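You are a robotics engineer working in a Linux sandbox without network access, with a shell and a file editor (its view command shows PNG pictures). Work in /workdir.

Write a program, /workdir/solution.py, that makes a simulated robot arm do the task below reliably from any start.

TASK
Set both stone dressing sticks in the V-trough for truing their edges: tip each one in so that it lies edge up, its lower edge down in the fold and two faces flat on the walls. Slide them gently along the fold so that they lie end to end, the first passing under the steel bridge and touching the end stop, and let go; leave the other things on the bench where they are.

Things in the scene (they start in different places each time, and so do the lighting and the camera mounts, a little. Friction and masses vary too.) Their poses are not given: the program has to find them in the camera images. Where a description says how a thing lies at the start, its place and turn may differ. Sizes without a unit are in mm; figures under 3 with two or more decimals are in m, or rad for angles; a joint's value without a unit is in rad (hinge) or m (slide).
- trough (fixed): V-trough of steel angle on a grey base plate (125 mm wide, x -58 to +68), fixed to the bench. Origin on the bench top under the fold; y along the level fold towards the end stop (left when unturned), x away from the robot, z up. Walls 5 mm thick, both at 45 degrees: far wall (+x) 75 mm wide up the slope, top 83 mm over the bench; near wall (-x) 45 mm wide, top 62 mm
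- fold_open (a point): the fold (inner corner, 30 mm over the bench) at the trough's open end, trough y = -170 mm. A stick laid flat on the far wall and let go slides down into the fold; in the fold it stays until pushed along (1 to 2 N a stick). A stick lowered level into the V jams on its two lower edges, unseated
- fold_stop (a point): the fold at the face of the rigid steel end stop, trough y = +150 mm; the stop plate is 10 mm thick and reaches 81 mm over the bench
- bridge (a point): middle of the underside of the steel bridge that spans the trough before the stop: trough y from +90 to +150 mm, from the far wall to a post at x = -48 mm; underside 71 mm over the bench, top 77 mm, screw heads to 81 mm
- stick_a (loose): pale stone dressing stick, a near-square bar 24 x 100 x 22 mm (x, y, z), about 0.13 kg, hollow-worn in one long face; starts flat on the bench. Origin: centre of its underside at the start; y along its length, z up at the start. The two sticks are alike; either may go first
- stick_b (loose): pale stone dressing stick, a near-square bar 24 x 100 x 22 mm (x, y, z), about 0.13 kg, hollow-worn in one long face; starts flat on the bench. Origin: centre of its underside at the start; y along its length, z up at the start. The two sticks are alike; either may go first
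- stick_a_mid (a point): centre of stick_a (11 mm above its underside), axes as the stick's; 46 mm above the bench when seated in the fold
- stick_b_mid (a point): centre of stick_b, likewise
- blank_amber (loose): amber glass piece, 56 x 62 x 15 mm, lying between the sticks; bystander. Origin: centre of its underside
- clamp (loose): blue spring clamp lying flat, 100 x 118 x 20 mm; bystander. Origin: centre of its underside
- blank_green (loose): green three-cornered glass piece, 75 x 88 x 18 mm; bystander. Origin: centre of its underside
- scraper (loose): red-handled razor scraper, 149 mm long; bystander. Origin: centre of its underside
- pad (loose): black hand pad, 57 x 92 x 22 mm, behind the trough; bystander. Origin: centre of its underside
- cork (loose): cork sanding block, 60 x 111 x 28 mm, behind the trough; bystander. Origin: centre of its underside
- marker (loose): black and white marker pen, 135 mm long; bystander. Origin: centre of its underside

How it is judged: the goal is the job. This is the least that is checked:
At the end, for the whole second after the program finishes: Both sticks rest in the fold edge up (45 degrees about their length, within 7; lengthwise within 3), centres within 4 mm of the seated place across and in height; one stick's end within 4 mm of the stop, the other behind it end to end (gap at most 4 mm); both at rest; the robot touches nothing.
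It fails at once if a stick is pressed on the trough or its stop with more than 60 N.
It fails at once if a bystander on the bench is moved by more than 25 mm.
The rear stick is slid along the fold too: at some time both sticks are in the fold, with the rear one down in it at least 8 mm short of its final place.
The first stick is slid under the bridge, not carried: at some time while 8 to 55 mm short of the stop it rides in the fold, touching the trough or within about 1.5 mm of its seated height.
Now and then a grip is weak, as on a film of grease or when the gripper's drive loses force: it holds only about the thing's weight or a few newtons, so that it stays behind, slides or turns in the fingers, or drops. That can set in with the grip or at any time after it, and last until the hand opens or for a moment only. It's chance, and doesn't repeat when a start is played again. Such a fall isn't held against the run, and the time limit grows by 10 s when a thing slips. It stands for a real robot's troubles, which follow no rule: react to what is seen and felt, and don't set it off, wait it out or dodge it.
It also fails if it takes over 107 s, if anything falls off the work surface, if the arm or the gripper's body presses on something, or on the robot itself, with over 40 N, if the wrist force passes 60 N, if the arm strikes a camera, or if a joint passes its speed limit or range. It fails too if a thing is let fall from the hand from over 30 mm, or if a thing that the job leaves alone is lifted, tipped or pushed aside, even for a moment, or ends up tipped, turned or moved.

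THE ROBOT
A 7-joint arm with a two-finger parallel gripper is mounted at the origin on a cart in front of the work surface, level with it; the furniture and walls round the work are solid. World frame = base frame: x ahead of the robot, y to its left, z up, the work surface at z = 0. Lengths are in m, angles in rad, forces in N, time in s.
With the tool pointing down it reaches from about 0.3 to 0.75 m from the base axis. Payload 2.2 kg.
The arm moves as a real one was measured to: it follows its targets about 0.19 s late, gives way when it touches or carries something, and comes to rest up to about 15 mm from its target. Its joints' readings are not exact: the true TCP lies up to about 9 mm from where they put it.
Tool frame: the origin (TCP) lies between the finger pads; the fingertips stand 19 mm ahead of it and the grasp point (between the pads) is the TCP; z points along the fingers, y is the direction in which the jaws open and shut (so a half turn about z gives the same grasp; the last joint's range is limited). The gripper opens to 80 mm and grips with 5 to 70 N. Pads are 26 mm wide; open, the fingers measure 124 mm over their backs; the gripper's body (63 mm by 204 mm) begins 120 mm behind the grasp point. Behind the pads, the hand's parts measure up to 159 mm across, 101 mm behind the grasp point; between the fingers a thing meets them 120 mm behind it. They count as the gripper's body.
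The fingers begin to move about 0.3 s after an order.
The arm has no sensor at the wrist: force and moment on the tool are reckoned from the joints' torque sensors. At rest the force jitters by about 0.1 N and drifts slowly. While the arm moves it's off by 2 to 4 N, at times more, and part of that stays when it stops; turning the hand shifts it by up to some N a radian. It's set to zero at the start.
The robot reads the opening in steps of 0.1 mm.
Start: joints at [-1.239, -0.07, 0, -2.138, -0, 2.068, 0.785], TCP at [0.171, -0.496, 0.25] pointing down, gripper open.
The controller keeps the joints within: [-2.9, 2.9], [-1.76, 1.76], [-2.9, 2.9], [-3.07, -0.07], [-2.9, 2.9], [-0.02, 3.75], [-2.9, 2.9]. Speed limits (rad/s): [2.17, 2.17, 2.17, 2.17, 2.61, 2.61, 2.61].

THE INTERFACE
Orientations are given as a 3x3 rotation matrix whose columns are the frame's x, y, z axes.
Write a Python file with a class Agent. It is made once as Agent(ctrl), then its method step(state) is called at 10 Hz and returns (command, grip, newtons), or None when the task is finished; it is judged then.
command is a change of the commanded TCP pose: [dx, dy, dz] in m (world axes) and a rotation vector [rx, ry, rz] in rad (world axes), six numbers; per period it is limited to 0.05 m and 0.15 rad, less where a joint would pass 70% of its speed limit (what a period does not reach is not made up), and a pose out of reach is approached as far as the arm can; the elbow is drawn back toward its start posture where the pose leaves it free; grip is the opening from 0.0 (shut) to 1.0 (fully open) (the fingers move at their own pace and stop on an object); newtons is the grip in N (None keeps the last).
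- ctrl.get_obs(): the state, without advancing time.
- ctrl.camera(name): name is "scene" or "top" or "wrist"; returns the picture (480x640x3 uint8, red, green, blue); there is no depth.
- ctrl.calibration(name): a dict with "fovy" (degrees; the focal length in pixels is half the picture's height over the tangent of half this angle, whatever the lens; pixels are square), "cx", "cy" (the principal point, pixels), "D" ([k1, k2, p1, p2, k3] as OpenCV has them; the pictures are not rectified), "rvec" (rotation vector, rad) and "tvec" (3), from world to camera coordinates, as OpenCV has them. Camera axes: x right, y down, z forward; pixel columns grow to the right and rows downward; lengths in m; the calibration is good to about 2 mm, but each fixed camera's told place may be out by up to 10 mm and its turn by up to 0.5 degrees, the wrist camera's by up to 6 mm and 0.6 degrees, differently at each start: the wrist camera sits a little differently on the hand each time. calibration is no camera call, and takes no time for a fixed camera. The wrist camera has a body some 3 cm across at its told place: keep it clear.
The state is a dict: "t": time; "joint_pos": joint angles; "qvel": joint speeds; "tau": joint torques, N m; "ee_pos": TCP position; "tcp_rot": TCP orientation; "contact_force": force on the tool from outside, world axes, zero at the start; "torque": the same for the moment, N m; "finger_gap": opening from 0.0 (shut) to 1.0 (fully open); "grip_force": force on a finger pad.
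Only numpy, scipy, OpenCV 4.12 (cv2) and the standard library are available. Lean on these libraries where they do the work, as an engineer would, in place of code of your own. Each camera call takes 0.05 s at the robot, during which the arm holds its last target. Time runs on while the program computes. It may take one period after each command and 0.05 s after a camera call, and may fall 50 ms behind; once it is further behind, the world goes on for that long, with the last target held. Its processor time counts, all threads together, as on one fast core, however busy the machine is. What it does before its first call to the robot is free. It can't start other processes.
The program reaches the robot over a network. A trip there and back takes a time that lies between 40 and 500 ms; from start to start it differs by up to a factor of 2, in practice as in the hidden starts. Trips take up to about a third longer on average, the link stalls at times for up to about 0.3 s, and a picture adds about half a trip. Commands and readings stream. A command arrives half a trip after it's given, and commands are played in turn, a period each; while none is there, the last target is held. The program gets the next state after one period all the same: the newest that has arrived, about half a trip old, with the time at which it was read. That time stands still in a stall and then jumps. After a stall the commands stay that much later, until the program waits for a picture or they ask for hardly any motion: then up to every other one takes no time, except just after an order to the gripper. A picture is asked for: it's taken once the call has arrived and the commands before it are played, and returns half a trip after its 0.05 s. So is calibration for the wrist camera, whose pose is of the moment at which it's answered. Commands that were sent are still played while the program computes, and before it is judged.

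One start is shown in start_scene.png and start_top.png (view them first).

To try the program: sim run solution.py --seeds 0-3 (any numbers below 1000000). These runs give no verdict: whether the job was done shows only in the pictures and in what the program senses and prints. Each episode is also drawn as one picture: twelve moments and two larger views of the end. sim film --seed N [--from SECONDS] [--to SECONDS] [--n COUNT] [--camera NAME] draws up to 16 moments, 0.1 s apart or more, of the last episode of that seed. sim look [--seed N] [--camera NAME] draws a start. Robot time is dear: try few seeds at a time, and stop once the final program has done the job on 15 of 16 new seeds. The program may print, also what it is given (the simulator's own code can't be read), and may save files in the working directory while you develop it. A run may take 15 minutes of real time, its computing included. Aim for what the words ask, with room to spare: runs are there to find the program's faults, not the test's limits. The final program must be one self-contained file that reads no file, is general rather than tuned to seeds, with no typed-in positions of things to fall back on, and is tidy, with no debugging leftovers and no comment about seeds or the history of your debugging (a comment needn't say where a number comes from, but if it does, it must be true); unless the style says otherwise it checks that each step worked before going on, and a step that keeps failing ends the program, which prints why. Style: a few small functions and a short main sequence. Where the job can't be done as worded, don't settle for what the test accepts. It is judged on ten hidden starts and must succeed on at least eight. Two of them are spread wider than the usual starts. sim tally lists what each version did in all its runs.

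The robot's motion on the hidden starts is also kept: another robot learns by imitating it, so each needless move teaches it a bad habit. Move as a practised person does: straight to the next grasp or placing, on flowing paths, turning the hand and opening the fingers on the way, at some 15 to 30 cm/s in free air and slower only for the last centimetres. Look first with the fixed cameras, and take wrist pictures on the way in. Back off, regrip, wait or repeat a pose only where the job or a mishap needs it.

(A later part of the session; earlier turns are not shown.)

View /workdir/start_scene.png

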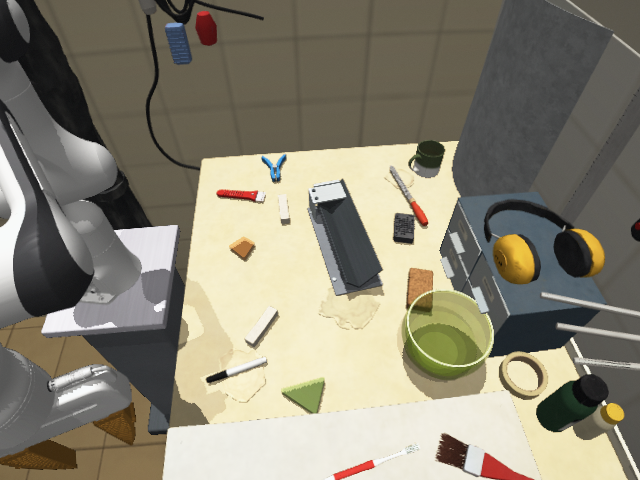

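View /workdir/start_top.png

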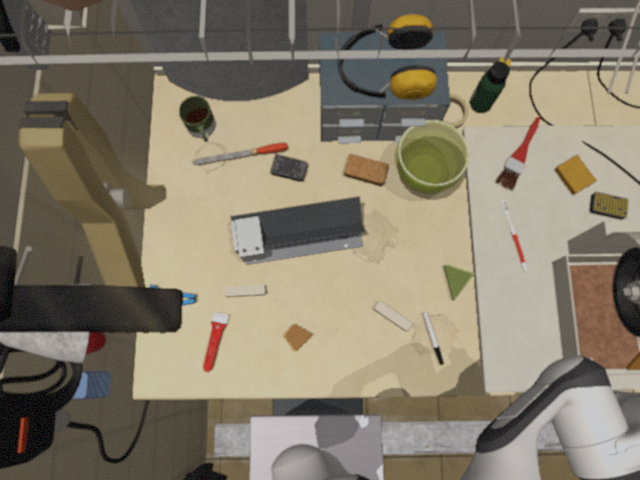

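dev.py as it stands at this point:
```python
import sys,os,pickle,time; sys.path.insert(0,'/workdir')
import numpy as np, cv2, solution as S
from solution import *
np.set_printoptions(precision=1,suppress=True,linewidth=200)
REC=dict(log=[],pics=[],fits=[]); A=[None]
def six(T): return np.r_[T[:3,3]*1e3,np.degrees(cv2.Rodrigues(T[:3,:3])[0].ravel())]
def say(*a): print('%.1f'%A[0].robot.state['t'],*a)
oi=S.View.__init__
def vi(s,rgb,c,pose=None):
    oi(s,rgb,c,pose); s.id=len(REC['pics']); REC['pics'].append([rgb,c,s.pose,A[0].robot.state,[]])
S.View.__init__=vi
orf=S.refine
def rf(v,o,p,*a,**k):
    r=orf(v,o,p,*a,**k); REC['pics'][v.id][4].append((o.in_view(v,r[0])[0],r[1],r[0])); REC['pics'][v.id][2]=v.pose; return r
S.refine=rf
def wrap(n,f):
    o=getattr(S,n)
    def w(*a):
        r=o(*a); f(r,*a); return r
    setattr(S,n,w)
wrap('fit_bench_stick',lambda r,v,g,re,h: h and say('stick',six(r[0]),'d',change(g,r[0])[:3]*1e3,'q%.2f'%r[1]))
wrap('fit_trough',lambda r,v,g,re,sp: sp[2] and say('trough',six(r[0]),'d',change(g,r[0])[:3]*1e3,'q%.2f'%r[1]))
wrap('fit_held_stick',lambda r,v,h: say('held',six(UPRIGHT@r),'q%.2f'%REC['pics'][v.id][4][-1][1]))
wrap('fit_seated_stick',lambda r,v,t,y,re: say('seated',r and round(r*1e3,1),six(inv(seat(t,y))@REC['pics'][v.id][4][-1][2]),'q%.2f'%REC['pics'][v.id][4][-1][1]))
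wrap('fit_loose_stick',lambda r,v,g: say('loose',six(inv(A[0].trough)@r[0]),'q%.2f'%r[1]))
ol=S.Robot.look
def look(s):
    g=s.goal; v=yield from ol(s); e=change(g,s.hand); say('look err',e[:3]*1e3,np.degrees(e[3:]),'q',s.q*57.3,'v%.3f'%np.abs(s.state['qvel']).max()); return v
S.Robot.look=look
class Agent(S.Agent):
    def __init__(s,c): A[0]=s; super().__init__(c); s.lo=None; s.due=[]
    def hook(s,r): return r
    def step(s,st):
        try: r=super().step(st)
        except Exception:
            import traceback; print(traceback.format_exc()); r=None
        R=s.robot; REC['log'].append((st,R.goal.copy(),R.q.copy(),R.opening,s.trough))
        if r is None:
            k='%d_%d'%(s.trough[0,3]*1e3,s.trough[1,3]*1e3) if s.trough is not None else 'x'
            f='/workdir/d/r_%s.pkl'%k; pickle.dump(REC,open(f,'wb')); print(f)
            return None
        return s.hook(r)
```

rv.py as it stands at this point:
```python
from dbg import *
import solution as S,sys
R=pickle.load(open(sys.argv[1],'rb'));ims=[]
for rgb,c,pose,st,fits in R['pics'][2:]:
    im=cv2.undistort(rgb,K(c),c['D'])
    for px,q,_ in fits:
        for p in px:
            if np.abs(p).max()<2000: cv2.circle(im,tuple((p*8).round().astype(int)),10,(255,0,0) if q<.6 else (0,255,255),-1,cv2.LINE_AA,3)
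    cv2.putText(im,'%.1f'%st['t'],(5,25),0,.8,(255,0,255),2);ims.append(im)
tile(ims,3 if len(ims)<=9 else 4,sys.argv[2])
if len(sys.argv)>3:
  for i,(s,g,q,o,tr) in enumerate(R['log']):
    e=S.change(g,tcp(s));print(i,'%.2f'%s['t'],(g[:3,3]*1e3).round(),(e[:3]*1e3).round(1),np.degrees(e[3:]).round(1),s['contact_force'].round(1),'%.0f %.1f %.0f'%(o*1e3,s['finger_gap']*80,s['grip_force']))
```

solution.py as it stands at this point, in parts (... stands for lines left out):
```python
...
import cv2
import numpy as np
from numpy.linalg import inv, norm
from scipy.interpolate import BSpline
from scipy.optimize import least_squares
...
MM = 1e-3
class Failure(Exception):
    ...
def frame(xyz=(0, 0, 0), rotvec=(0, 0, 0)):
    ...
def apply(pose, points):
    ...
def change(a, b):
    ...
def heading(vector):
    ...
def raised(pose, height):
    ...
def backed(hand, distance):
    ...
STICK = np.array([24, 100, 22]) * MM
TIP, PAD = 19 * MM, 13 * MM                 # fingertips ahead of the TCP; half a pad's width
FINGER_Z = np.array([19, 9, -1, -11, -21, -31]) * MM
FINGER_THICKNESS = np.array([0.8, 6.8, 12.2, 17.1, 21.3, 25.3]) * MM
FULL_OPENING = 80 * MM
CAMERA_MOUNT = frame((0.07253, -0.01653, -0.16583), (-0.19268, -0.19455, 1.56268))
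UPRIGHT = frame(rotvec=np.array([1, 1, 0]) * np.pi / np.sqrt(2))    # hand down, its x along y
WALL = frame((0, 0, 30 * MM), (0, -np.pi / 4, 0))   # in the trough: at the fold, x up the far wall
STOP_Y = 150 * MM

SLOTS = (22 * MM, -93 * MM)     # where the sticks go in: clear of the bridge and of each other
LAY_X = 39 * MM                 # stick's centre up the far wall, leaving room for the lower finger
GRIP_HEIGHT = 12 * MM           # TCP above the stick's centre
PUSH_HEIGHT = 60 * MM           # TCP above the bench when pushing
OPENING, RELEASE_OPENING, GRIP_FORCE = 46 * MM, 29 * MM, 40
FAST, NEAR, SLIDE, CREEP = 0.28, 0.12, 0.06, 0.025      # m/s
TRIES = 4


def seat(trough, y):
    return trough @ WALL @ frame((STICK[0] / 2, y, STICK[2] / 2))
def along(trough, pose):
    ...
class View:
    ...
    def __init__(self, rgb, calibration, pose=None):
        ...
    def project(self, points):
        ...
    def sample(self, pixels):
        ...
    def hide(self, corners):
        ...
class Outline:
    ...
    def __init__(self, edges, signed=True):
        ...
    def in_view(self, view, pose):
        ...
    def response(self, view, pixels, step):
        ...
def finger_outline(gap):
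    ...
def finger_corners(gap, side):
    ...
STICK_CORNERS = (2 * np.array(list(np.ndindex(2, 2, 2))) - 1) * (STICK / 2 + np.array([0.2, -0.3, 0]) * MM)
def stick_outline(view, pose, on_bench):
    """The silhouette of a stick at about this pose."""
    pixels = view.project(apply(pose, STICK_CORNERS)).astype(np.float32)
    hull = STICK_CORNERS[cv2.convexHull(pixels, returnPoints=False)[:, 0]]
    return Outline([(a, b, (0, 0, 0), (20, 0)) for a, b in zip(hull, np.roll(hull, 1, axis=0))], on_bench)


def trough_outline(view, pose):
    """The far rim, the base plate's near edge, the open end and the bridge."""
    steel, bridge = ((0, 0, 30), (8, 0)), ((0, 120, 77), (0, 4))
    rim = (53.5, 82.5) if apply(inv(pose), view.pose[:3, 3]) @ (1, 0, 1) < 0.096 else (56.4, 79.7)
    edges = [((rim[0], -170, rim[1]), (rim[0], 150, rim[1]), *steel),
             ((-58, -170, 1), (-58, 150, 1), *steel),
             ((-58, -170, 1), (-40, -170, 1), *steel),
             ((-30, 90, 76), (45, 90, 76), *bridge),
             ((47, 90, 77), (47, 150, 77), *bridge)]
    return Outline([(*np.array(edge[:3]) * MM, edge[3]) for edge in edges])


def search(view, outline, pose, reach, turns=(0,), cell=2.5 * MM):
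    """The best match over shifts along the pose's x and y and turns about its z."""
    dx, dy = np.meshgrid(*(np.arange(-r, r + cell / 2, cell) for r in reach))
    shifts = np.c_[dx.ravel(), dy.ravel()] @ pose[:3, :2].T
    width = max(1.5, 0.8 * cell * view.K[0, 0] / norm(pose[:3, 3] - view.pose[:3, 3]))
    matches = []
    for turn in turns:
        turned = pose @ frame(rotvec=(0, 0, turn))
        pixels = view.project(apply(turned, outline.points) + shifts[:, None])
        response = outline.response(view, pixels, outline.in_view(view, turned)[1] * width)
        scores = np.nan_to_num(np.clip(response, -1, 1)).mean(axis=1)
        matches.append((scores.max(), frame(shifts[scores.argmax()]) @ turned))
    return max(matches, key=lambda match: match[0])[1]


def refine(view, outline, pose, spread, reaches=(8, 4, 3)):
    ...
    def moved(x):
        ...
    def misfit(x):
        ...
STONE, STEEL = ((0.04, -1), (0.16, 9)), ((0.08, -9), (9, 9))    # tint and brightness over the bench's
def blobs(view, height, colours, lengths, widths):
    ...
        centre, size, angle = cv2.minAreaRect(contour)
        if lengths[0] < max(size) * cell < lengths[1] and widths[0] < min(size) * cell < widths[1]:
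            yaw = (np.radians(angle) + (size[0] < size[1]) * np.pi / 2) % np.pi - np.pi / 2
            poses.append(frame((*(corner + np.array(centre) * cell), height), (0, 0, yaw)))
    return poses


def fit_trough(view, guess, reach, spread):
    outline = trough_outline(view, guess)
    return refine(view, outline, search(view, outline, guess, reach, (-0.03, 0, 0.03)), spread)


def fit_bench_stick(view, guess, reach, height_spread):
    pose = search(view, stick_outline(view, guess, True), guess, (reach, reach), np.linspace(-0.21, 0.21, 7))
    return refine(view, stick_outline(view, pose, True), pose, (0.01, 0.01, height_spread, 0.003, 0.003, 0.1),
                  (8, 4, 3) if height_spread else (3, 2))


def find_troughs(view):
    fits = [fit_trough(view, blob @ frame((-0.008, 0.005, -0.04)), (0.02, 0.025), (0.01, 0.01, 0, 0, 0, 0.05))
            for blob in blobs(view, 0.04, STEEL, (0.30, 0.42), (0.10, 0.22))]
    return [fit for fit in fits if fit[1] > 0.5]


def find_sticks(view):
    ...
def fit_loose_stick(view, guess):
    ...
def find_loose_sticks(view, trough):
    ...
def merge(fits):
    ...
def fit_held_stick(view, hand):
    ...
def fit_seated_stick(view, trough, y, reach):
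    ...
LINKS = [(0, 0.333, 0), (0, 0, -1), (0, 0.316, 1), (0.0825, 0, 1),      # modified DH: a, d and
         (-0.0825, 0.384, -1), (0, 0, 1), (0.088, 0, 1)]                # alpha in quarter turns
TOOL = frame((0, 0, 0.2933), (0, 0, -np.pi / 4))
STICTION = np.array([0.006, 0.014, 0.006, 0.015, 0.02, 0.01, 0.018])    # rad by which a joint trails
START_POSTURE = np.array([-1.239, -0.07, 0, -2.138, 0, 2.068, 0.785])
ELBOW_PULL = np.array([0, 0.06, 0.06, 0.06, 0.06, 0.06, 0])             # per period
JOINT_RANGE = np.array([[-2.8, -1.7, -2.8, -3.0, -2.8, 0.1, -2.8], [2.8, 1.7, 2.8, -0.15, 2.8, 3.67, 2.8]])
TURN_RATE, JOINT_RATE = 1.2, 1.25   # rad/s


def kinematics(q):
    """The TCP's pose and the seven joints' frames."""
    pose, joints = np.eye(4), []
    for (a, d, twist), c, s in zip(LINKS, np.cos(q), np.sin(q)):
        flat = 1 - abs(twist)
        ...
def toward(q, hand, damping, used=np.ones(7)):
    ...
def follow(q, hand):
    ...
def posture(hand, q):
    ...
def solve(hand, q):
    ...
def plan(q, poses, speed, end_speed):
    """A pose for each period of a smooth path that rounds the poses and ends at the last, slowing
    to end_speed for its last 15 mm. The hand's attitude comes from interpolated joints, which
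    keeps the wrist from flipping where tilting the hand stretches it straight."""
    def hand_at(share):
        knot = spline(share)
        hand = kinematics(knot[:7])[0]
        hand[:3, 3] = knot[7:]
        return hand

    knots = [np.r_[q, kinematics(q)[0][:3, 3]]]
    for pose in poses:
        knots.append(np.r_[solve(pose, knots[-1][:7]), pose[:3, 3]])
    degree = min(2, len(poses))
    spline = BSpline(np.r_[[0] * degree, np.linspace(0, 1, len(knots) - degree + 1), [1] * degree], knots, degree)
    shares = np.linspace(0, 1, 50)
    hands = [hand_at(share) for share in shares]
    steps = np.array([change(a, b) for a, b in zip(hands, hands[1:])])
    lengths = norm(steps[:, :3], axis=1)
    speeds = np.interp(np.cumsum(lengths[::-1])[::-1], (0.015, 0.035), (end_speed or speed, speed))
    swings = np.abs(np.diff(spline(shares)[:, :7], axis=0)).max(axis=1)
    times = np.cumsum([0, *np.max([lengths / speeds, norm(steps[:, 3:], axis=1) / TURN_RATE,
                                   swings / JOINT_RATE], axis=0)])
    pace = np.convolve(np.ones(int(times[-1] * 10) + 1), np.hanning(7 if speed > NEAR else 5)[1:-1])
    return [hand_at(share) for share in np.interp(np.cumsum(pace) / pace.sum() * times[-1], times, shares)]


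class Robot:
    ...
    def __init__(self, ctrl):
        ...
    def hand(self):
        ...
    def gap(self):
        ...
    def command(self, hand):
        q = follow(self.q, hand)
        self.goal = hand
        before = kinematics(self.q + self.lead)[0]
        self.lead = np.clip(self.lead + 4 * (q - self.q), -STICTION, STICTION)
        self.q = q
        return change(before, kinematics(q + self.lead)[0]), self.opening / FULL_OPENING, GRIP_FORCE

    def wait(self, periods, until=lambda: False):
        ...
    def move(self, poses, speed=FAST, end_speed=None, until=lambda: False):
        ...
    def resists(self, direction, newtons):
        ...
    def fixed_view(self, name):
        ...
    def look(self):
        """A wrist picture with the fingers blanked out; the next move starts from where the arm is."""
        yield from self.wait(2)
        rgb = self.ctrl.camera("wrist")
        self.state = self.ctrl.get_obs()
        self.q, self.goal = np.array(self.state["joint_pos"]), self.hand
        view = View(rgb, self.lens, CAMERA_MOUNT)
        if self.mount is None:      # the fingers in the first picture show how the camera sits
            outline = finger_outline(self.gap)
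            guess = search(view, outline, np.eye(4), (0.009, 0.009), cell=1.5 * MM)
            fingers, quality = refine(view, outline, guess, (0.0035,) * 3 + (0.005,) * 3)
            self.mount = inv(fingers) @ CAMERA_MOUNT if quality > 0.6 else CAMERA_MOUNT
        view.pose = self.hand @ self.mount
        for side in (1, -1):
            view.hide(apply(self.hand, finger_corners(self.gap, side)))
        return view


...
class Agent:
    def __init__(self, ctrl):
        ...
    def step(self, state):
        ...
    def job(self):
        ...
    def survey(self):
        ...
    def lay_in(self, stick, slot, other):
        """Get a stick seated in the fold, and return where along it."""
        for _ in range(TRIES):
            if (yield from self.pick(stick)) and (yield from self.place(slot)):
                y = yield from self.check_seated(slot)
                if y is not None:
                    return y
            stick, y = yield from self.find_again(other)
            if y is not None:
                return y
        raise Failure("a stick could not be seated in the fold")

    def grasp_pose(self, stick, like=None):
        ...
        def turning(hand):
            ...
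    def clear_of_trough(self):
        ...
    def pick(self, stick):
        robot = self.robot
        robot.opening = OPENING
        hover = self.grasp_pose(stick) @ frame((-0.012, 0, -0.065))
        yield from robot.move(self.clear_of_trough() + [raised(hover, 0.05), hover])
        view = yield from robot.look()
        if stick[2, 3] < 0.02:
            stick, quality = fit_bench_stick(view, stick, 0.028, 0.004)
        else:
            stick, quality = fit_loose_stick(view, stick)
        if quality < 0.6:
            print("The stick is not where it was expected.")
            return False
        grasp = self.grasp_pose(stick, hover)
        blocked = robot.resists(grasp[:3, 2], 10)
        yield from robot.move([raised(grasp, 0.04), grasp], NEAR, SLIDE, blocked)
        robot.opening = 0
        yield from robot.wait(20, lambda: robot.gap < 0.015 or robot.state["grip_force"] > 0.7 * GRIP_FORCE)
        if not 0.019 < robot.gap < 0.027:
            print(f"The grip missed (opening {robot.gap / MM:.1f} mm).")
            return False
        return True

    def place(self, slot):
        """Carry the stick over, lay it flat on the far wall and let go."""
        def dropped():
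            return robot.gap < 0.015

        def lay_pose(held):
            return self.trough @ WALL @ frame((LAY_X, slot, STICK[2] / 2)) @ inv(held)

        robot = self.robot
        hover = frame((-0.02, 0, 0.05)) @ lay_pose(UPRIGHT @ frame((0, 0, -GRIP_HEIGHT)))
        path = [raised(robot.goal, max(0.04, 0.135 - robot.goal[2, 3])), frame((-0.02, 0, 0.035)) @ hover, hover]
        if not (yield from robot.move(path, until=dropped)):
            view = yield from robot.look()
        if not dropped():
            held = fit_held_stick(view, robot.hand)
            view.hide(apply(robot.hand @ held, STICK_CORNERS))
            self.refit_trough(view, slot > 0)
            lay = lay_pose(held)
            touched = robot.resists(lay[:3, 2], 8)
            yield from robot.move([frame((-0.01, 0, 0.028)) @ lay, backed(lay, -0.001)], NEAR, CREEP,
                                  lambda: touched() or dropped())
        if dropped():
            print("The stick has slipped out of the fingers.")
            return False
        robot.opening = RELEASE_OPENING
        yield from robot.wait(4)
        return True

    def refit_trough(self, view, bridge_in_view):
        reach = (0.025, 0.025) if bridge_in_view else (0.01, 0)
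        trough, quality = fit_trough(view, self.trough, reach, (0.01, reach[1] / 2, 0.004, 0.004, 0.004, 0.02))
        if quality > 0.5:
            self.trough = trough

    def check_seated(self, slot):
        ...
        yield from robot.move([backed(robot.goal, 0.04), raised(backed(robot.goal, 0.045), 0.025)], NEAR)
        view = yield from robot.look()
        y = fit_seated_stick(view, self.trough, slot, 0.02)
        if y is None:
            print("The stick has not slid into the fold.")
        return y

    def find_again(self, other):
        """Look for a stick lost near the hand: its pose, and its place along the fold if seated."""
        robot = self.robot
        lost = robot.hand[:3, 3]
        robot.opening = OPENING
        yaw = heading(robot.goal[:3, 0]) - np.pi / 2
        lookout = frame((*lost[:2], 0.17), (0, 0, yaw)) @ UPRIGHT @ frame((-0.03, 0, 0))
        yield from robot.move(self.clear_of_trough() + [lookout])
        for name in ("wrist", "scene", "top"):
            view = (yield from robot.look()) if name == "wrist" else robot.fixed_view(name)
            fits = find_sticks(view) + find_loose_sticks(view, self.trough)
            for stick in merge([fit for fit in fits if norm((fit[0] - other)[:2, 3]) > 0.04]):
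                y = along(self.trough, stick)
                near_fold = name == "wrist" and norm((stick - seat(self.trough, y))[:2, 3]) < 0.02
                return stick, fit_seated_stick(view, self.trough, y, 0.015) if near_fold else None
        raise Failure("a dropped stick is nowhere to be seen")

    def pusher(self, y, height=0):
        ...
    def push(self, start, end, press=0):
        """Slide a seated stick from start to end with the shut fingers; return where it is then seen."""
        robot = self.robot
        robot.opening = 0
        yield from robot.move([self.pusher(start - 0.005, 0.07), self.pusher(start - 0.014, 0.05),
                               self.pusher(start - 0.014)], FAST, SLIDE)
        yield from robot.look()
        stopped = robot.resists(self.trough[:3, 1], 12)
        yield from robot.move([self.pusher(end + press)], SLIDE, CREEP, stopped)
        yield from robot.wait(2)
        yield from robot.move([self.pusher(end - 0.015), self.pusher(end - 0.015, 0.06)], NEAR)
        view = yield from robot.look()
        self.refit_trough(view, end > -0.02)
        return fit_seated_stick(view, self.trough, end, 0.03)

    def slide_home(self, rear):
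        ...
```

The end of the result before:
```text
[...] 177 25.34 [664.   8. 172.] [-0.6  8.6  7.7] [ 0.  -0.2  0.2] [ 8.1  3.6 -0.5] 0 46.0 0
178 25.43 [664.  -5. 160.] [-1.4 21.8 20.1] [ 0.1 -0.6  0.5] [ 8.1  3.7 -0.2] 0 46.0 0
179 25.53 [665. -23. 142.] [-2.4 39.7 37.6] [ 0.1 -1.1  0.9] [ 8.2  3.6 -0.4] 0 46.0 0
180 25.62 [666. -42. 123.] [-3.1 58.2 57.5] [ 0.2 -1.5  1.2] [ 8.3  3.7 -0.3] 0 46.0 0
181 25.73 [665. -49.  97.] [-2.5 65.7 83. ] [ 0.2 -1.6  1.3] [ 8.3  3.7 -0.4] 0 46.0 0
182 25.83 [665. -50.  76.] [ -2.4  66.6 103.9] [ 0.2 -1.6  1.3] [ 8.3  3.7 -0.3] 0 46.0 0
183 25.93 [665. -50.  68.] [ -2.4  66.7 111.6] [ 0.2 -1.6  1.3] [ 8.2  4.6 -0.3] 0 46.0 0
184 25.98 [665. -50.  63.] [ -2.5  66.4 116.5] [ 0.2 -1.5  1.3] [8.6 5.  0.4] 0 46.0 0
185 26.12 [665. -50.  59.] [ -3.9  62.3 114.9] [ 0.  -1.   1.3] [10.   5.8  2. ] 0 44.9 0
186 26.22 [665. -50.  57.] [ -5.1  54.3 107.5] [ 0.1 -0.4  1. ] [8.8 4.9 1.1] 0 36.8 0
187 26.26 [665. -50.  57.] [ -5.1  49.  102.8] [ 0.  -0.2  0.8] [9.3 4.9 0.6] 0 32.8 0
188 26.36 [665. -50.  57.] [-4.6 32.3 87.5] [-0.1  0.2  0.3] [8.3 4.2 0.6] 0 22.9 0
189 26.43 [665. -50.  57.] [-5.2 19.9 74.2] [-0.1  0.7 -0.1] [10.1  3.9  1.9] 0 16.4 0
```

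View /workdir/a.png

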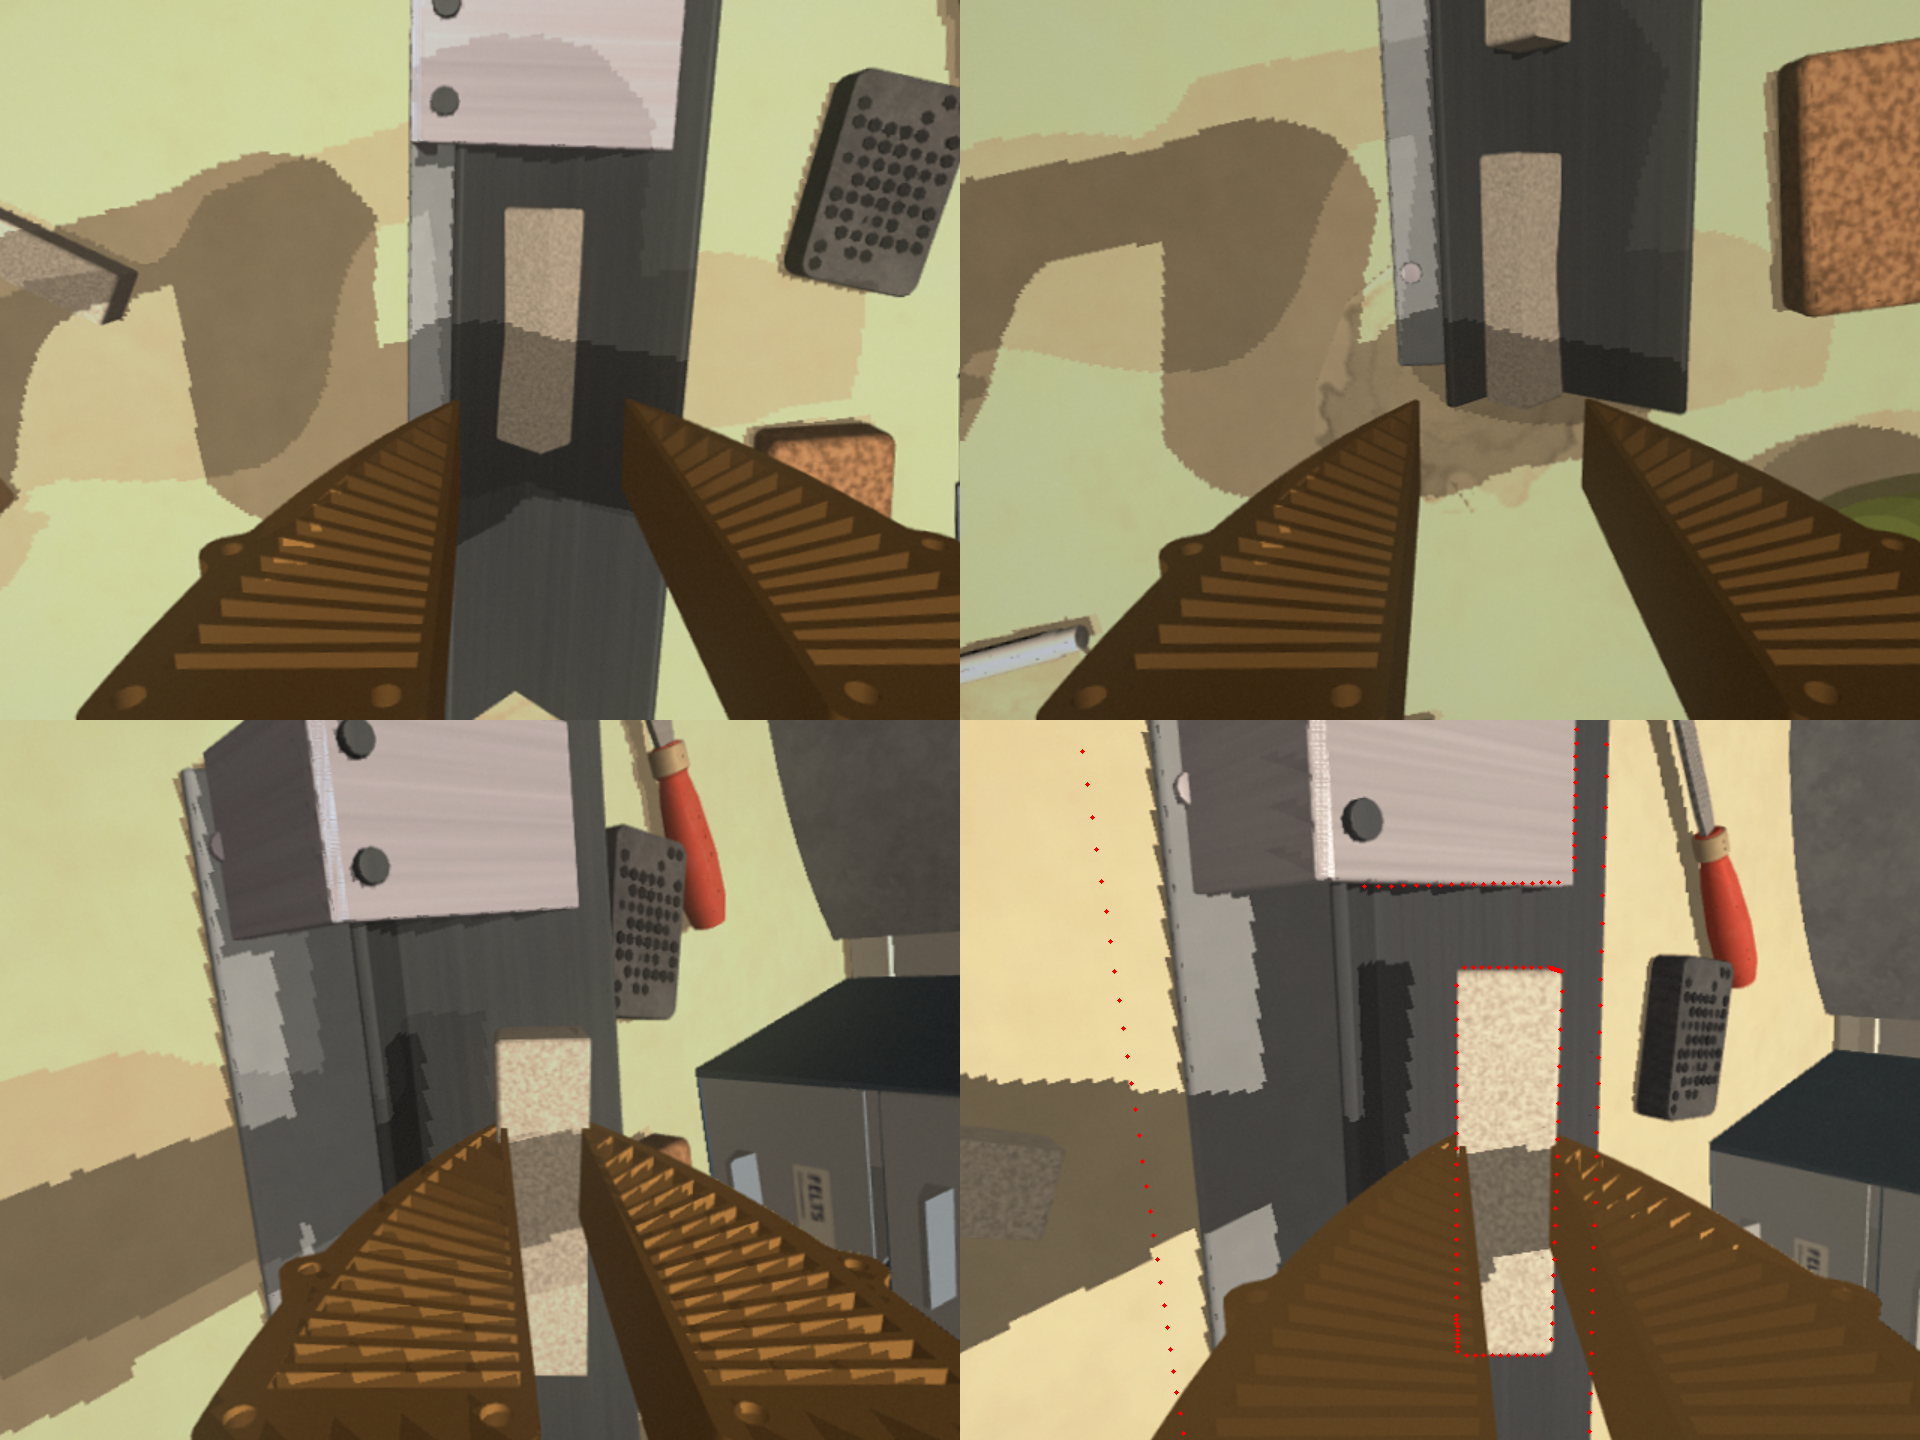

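```bash
cd /workdir; export OMP_NUM_THREADS=1; python3 rv.py d/r_659_-11.pkl b.png 1 | awk '$(NF-2)==0 && $(NF-1)>15 && $(NF-1)<26 {printf "%s:%s/%s ",$2,$(NF-1),$NF}'; echo
python3 - <<'E'
s=open('solution.py').read()
def rep(a,b):
    global s
    assert s.count(a)==1,a
    s=s.replace(a,b)
def between(a,b,new):
    global s
    i=s.index(a);j=s.index(b,i);s=s[:i]+new+s[j:]
between("    pace = np.convolve","    return [hand_at","""    rise, fall = RAMPS * (1 if speed > NEAR else 0.5)
    periods = int(10 * (times[-1] + (rise + fall) / 2)) + 1
    t = (np.arange(periods) + 0.5) / 10
    pace = np.sin(np.pi / 2 * np.minimum(t / rise, 1)) ** 2 * np.sin(np.pi / 2 * np.minimum(t[::-1] / fall, 1)) ** 2
""")
rep("TURN_RATE, JOINT_RATE = 1.2, 1.25   # rad/s","TURN_RATE, JOINT_RATE = 1.2, 1.25   # rad/s\nRAMPS = np.array([0.5, 1.1])        # s to start and to stop: a hard stop overshoots")
rep("self.lead = np.clip(self.lead + 4 * (q - self.q), -STICTION, STICTION)","""slack = 3 * np.abs(q - self.q)
        self.lead += np.clip(np.sign(q - self.q) * STICTION - self.lead, -slack, slack)""")
rep('''        self.q, self.goal = np.array(self.state["joint_pos"]), self.hand
''','''        target = kinematics(self.q + self.lead)[0]
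        self.q, self.goal = np.array(self.state["joint_pos"]), self.hand
        self.lead = np.clip(toward(self.q, target, 0.03)[0], -1.5 * STICTION, 1.5 * STICTION)
''')
rep("LAY_X = 39","LAY_X = 42")
rep("46 * MM, 29 * MM, 40","46 * MM, 35 * MM, 30")
rep("GRIP_HEIGHT = 12","GRIP_HEIGHT = 11")
between("def trough_outline","def search",'''def trough_outline(view, pose, with_bridge):
    """The far rim, the base plate's near edge and, if wanted, the bridge."""
    eye = apply(inv(pose), view.pose[:3, 3]) / MM
    rim = (53.5, 82.5) if eye[2] - eye[0] < 250 and eye[0] + eye[2] < 136 else (56.2, 79.9)
    base = (-58, 1) if eye[0] < -58 else (-58, 5.5)
    edges = [((x, -170, z), (x, 150, z), (0, 0, 30), (8, 0)) for x, z in (rim, base)]
    if with_bridge:
        edges += [(a, b, (0, 120, 77), (0, 4)) for a, b in (((-30, 90, 76), (45, 90, 76)), ((47, 90, 77), (47, 150, 77)))]
    return Outline([(*np.array(edge[:3]) * MM, edge[3]) for edge in edges])


''')
rep("(53.5, 82.5) if eye[2] - eye[0] < 250 and eye[0] + eye[2] < 136 else","(53.5, 82.5) if eye[0] + eye[2] < 136 else")
between("def fit_trough","def fit_bench_stick",'''def fit_trough(view, guess, reach, height_spread):
    """Its place along the fold is fitted only where the bridge is in view."""
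    u, v = view.project(apply(guess, (0, 0.1, 0.077)))
    bridge = bool(0 < u < view.maps.shape[1] and 0 < v < view.maps.shape[0])
    outline = trough_outline(view, guess, bridge)
    pose = search(view, outline, guess, (reach, reach * bridge), (-0.03, 0, 0.03))
    return refine(view, outline, pose, (0.01, 0.01 * bridge, height_spread, height_spread, height_spread, 0.03),
                  (12, 6, 3) if height_spread else (4, 2))


''')
rep("(0.02, 0.025), (0.01, 0.01, 0, 0, 0, 0.05))","0.025, 0)")
between("    def refit_trough","    def find_again",'''    def sight_trough(self, reach=0.012):
        """Take a wrist picture and correct the trough's pose by it."""
        for _ in range(TRIES):
            view = yield from self.robot.look()
            trough, quality = fit_trough(view, self.trough, reach, 0.004)
            if quality > 0.6:
                self.trough = trough
                return view
            reach = 0.035
        raise Failure("the wrist camera does not show the trough")

    def check_seated(self, slot, last):
        """Draw the fingers out, and return where the stick has come to rest in the fold."""
        robot = self.robot
        path = [backed(robot.goal, 0.045)]
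        if last:
            path += [raised(backed(robot.goal, 0.05), 0.03), self.pusher(slot - 0.01, 0.055)]
        else:
            path += [raised(backed(robot.goal, 0.06), 0.015)]
        yield from robot.move(path, FAST if last else NEAR)
        view = yield from self.sight_trough()
        y = fit_seated_stick(view, self.trough, slot, 0.02)
        if y is None:
            print("The stick has not slid into the fold.")
        return y

''')
rep("self.check_seated(slot)","self.check_seated(slot, slot == SLOTS[1])")
rep('''            view = yield from robot.look()
        if not dropped():
            held = fit_held_stick(view, robot.hand)
            view.hide(apply(robot.hand @ held, STICK_CORNERS))
            self.refit_trough(view, slot > 0)
            lay = lay_pose(held)
''','''            view = yield from self.sight_trough(0.03)
        if not dropped():
            lay = lay_pose(fit_held_stick(view, robot.hand))
''')
between("        yield from robot.move([self.pusher(start - 0.005","        return fit_seated_stick(view, self.trough, end",'''        yield from robot.move([self.pusher(start - 0.013, 0.035), self.pusher(start - 0.013)], NEAR, SLIDE)
        stopped = robot.resists(self.trough[:3, 1], 14)
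        yield from robot.move([self.pusher(end + press)], SLIDE, CREEP, stopped)
        yield from robot.move([self.pusher(end - 0.015), self.pusher(end - 0.01, 0.06)], NEAR)
        view = yield from self.sight_trough()
''')
open('solution.py','w').write(s)
s=open('dev.py').read()
s=s.replace("sp[2] and","sp and").replace("s.trough))","s.trough,r,R.lead.copy()))").replace("'v%.3f'%np.abs(s.state['qvel']).max())","'v%.3f'%np.abs(s.state['qvel']).max(),'lead',s.lead*1e3)")
open('dev.py','w').write(s)
s=open('rv.py').read().replace("(s,g,q,o,tr)","(s,g,q,o,tr,*_)");open('rv.py','w').write(s)
E
sim run dev.py --seeds 3-4
```

```text
7.67:22.6/40 7.72:22.6/40 7.80:23.5/15 7.90:23.8/12 7.92:23.8/12 8.03:23.8/12 8.12:23.8/12 8.34:23.8/12 8.44:23.7/12 8.55:23.6/12 8.65:23.0/12 15.13:22.3/20 15.23:20.1/40 15.32:20.1/40 15.43:20.1/40 15.53:20.1/40 15.63:20.1/40 15.72:20.1/40 15.82:20.1/40 15.89:20.1/40 15.98:20.1/40 16.11:20.1/40 16.21:20.1/40 16.33:20.1/40 16.43:20.1/40 16.52:20.1/40 16.62:20.1/40 16.70:20.1/40 16.80:20.1/40 16.92:20.1/40 17.02:20.1/40 17.08:20.1/40 17.18:20.1/40 17.33:20.1/40 17.43:20.1/40 17.52:20.1/40 17.62:20.1/40 17.71:20.1/40 17.81:20.1/40 18.70:20.1/40 18.73:20.1/40 18.83:20.1/40 18.98:20.1/40 19.07:20.1/40 19.27:20.1/40 19.37:20.1/40 19.47:20.1/40 19.51:20.1/40 19.61:20.1/40 19.71:20.1/40 19.88:20.1/40 19.93:20.1/40 26.36:22.9/0 26.43:16.4/0 35.52:20.6/40 35.63:20.6/40 35.73:20.6/40 35.83:20.6/40 35.92:20.6/40 36.02:20.6/40 36.12:20.6/40 36.27:20.6/40 36.38:20.6/40 36.50:20.6/40 36.59:20.6/40 36.69:20.6/40 36.79:20.6/40 36.89:20.6/40 36.99:20.6/40 37.08:20.6/40 37.18:20.6/40 37.27:20.6/40 37.27:20.6/40 37.48:20.6/40 37.58:20.6/40 38.56:20.6/40 38.62:20.6/40 38.72:20.6/40 38.82:20.6/40 38.91:20.6/40 39.01:20.6/40 39.14:20.6/40 39.25:20.6/40 39.35:20.6/40 39.45:20.6/40 39.55:20.6/40 39.64:20.6/40 39.74:20.6/40 39.84:20.6/40 48.60:21.5/11 48.60:21.5/11 54.58:20.4/30 54.67:19.6/30 54.88:19.6/30 54.96:19.6/30 55.06:19.6/30 55.16:19.6/30 55.26:19.6/30 55.29:19.6/30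 55.33:19.6/29 55.42:18.9/28 55.67:18.8/28 55.77:18.8/28 55.87:18.8/28 55.96:18.8/28 56.06:18.8/28 56.11:18.8/28 56.19:18.8/28 56.29:18.8/28 56.30:18.8/28 57.33:18.8/28 57.42:18.8/28 57.52:18.8/28 57.77:18.8/28 57.87:18.8/28 57.97:18.8/28 58.07:18.8/28 58.15:18.8/28 58.25:18.8/28 58.34:18.8/28 58.38:18.8/28 58.48:18.8/28 58.62:18.8/28 64.90:21.4/0 
seed 3: ran (60.83 s, 0.34 s of it while the program computed)
  peaks (forces smoothed over 0.04 s; joint_speed as a share of its limit): {'wrist_N': 14.93, 'joint_speed': 0.6}
  printed:
    5.3 look err [-0.6  0.  -0.9] [-0.   0.1  0.5] q [ -27.7    3.3   11.1 -141.1   -1.2  144.3  -59. ] v0.022 lead [  0.3  12.3  -0.4  13.  -13.    8.9 -10. ]
    5.3 stick [ 464.4 -124.3   13.2    0.    -0.    -1.8] d [4.6 0.1 2.2] q1.00
    10.4 look err [ -7.7  -3.5 -14.9] [-0.2  2.2  0.4] q [  24.2   19.8    3.5 -139.6   60.3  210.   -73.5] v0.118 lead [  0.5   4.3   6.7  -4.3 -17.3  15.   21.6]
    10.4 trough [614.2  90.6   2.7  -0.5   0.   -9.1] d [7.8 8.9 2.7] q0.85
    10.4 held [-0.3  3.  -8.4  0.7  0.   0.1] q1.00
    14.2 look err [ 2.5 -6.   2.7] [-0.1 -1.  -1. ] q [  58.7   19.9  -29.8 -142.7   55.4  205.7  -60.6] v0.022 lead [  9.  -10.   -8.3  -3.1  19.7 -15.  -25.6]
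    14.2 trough [613.7  93.3   3.6  -0.4  -0.   -9.2] d [-0.5  2.7  0.9] q0.85
    14.2 seated 9.0 [ -1.1 -13.   -0.1   0.1   0.   -0.1] q0.71
    19.1 look err [8.6 0.6 8.9] [ 0.  -1.7  0.3] q [  17.2   17.9  -13.7 -113.     4.9  132.   -35. ] v0.036 lead [  4.3  -3.8  -5.6  11.1 -11.8 -15.   17.9]
    19.1 trough [614.7  93.1  -2.6  -0.5  -0.1  -9.5] d [ 0.9 -0.2 -6.2] q1.00
    19.1 seated None [ 0.  -0.2  4.8  0.  -0.  -0. ] q0.67
    21.7 look err [-15.6   1.5 -11.1] [-1.1  1.8  1.3] q [  15.9    5.6    0.6 -139.4   -1.1  143.   -89. ] v0.001 lead [ -4.9   6.5  -2.2   2.8  -1.6  15.  -24.9]
    21.7 stick [471.4 142.2  14.3  -0.1   0.   60.6] d [6.4 4.1 3.3] q1.00
    The stick has slipped out of the fingers.
    27.0 look err [-3.3  3.6 -3.7] [-0.3 -0.2  0.8] q [  11.8   -1.7    1.2 -133.1   -0.4  131.5  -61.4] v0.002 lead [ -1.1  16.2  -0.1  22.5 -12.3 -15.   16.4]
    28.9 look err [-13.2   0.8  -8.7] [-0.7  1.7  0.3] q [  13.8    6.8    1.9 -137.3   -0.7  142.3  -88.2] v0.003 lead [ -6.9   8.1  -3.2  -2.7  -0.2  15.  -27. ]
    28.9 stick [473.8 139.9  14.2  -0.1   0.1  59.5] d [-0.7  2.4  3.2] q1.00
    34.0 look err [-18.5  20.1  -1.7] [-1.4  7.8 10.5] q [  -5.     8.1   14.7 -151.8   27.9  198.7  -67.7] v0.077 lead [ 9.  21.   0.7 22.5 30.  15.  27. ]
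    34.0 trough [614.4  93.2   4.5  -0.5  -0.1  -9.2] d [-0.2  0.1  7. ] q1.00
    34.0 held [ 0.1 -6.5 -8.3 -0.9  0.1  0.1] q0.98
    39.0 look err [0.1 4.  0.1] [-0.6 -2.8  3.3] q [  16.3   15.2  -23.  -120.4    7.6  137.2  -50.4] v0.062 lead [ -3.1  21.   -9.   22.5  -1.8 -15.   27. ]
    39.0 trough [614.6  93.2  -1.5  -0.5  -0.1  -9.4] d [ 0.2  0.  -6. ] q1.00
    39.0 seated -106.2 [ -0.3 -13.2   3.   -0.1   0.1   0.1] q0.76
    45.1 look err [ 8.4  5.2 16.5] [-0.4 -1.6  2.1] q [   5.8   16.6   -3.  -113.9   -0.1  132.1  -34.8] v0.006 lead [-2.4  6.1 -8.7  4.6 -3.5 -8.3 19.9]
    45.1 trough [614.9  93.2  -2.2  -0.6  -0.1  -9.5] d [ 0.3 -0.1 -0.7] q1.00
    45.1 seated -10.5 [ -1.8 -10.5   1.6  -0.   -0.   -0. ] q0.70
    The sticks are 10.5 mm short.
    49.8 look err [ 8.7  0.5 16.1] [-1.2 -1.7  2.1] q [   3.5   16.7   -0.8 -113.9   -2.2  132.2  -33.4] v0.008 lead [-6.6  5.4 -1.3  5.2 12.  -9.4 -1.6]
    49.8 trough [614.5  93.2  -2.2  -0.6  -0.1  -9.3] d [-0.4  0.1  0. ] q1.00
    49.8 seated -9.3 [-1.9 -9.3  1.5 -0.  -0.   0. ] q0.70
    The sticks are 9.3 mm short.
    54.6 look err [ 8.6 -0.1 16.4] [-0.6 -1.7  0.9] q [   3.1   16.6   -0.6 -113.9   -1.5  132.2  -33.1] v0.001 lead [-9.   5.9  1.1  5.1 24.3 -8.8 -9.3]
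    54.6 trough [614.7  93.2  -2.3  -0.7  -0.1  -9.5] d [ 0.2 -0.  -0.1] q1.00
    54.6 seated -10.2 [ -1.2 -10.2   2.2  -0.   -0.    0. ] q0.70
    The sticks are 10.2 mm short.
    59.3 look err [ 8.7 -1.1 16.6] [-0.4 -1.7  0.7] q [   3.    16.6   -0.6 -113.9   -1.4  132.1  -32.8] v0.002 lead [-9.   6.2  2.1  4.9 24.3 -8.2 -9.6]
    59.3 trough [614.6  93.2  -2.4  -0.7  -0.1  -9.4] d [-0.1  0.  -0.1] q1.00
    59.3 seated -10.6 [ -1.7 -10.6   1.7  -0.   -0.   -0. ] q0.70
    The sticks are 10.6 mm short.
    Giving up: the sticks do not reach the stop.
    /workdir/d/r_614_93.pkl
seed 4: ran (56.01 s, 0.38 s of it while the program computed)
  peaks (forces smoothed over 0.04 s; joint_speed as a share of its limit): {'wrist_N': 14.76, 'joint_speed': 0.58}
  printed:
    5.9 look err [-0.  -1.2 -0. ] [ 0.  -0.1  0.1] q [ -27.4    4.    19.3 -140.3   -2.2  144.1   73.1] v0.020 lead [ 2.7 12.1 -0.  13.7 -9.   8.9 14.5]
    5.9 stick [504.2 -79.   12.5  -0.   -0.   56.1] d [15.4 -6.5  1.5] q1.00
    12.3 look err [-4.1  1.1 -8. ] [ 0.7  1.1 -0.2] q [  24.7   20.3  -10.8 -140.    32.9  204.3  -55.2] v0.023 lead [ 6.8 10.2 -2.9 12.2 -2.  15.  -7.5]
    12.3 trough [670.5  18.6   0.1  -0.4   0.   -8.1] d [21.1  0.4  0.1] q0.73
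    12.3 held [  0.2  -3.5 -11.6   1.1   0.1   0.1] q0.98
    16.4 look err [-1.6 -4.8 -4.3] [ 0.4 -0.  -0.8] q [  40.9   21.5  -26.7 -140.5   29.6  202.9  -48. ] v0.002 lead [  9.  -18.   -9.  -10.7  17.1 -15.  -22.9]
    16.4 trough [666.5  19.5   0.8  -1.1   0.   -8.4] d [-4.1  0.9  0.7] q0.88
    16.4 seated 14.2 [-0.7 -7.8 -0.2  0.1  0.  -0.4] q0.76
    19.4 look err [-1.8  1.1 -2.3] [-0.4  0.6 -0.4] q [  32.9   -1.3  -20.4 -147.2   -1.2  145.2  -87. ] v0.011 lead [ -1.8   5.1  -3.6  -5.7  20.   15.  -27. ]
    19.4 stick [441.4  95.9  11.4   0.   -0.   57.3] d [16.4 -5.6  0.4] q1.00
    25.2 look err [-4.9  9.7 -5.1] [-0.3  1.6  1.6] q [  10.4   18.2  -16.1 -143.    -2.8  204.   -38.8] v0.003 lead [-9.  21.   2.2 21.8  5.6 15.  16.4]
    25.2 trough [666.1  19.6   3.4  -1.1   0.   -8.8] d [-0.4  0.1  2.6] q0.87
    25.2 held [ -0.3   2.5 -12.9   0.2   0.1   0.2] q0.98
    30.5 look err [0.1 3.8 2.4] [ 0.  -1.1  1. ] q [  -2.8   25.2  -10.1 -102.9    4.4  128.9  -51.9] v0.003 lead [  4.   21.   -9.   22.5 -15.1 -15.   27. ]
    30.5 trough [666.7  19.5  -3.4  -1.1  -0.   -8.8] d [ 0.6 -0.1 -6.8] q1.00
    30.5 seated None [  2.3 -11.8   3.3  -0.1   0.    0.2] q0.91
    The stick has not slid into the fold.
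    32.4 look err [ 7.8  1.  15.3] [-0.3 -1.6  1.3] q [ -8.6  22.2  -6.8 -97.6   3.3 121.3 -55.1] v0.010 lead [  3.    2.8  -8.    5.9 -16.  -13.2  14.1]
    32.4 loose [  -1.8 -107.3   48.9    0.9   52.1    0.7] q0.99
    32.4 seated -107.2 [-0.8  0.1  3.2  0.1  0.  -0.1] q0.94
    39.3 look err [ 9.5 -5.9 16.8] [-0.9 -1.7  0.9] q [  -3.9   25.5   -0.4 -100.4   -2.1  127.6  -40.2] v0.001 lead [ -2.2   2.2   0.8   2.2   4.4 -12.4  -1.4]
    39.3 trough [666.1  19.5  -4.4  -1.1  -0.   -8.8] d [-0.5  0.1 -1.1] q1.00
    39.3 seated -11.0 [  0.1 -11.    0.3   0.   -0.    0.1] q0.72
    The sticks are 11.0 mm short.
    44.3 look err [ 9.7 -1.7 16.4] [-0.  -1.8  0.1] q [  -4.    25.5   -0.1 -100.6   -1.2  127.9  -39.7] v0.001 lead [ -6.7   1.9   3.4   2.7  13.3 -12.9  -6.6]
    44.3 trough [666.7  19.4  -4.4  -1.2  -0.   -8.8] d [ 0.6 -0.1  0.1] q1.00
    44.3 seated -11.3 [  0.5 -11.3   0.8   0.   -0.    0.2] q0.71
    The sticks are 11.3 mm short.
    49.4 look err [ 9.6 -2.2 17. ] [-0.1 -1.8  0.2] q [  -3.8   25.5   -0.4 -100.4   -1.3  127.7  -39.7] v0.001 lead [ -7.3   2.9   3.4   2.5  13.9 -11.9  -7. ]
    49.4 trough [666.4  19.5  -4.3  -1.2  -0.   -8.8] d [-0.3  0.   0.1] q1.00
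    49.4 seated -11.1 [  0.1 -11.1   0.3   0.   -0.    0.1] q0.71
    The sticks are 11.1 mm short.
    54.4 look err [ 9.6 -1.9 17.5] [-0.1 -1.8  0.1] q [  -3.7   25.4   -0.5 -100.5   -1.2  127.7  -39.7] v0.001 lead [ -8.    3.6   3.5   2.5  14.6 -11.3  -8. ]
    54.4 trough [666.   19.5  -4.3  -1.2  -0.   -8.8] d [-0.4  0.1 -0. ] q1.00
    54.4 seated -11.1 [  0.1 -11.1   0.3   0.   -0.    0.1] q0.72
    The sticks are 11.1 mm short.
    Giving up: the sticks do not reach the stop.
    /workdir/d/r_666_19.pkl
seed 3 drawn, picture: /workdir/pics/film_18_3.png
seed 4 drawn, picture: /workdir/pics/film_18_4.png
2 run
```

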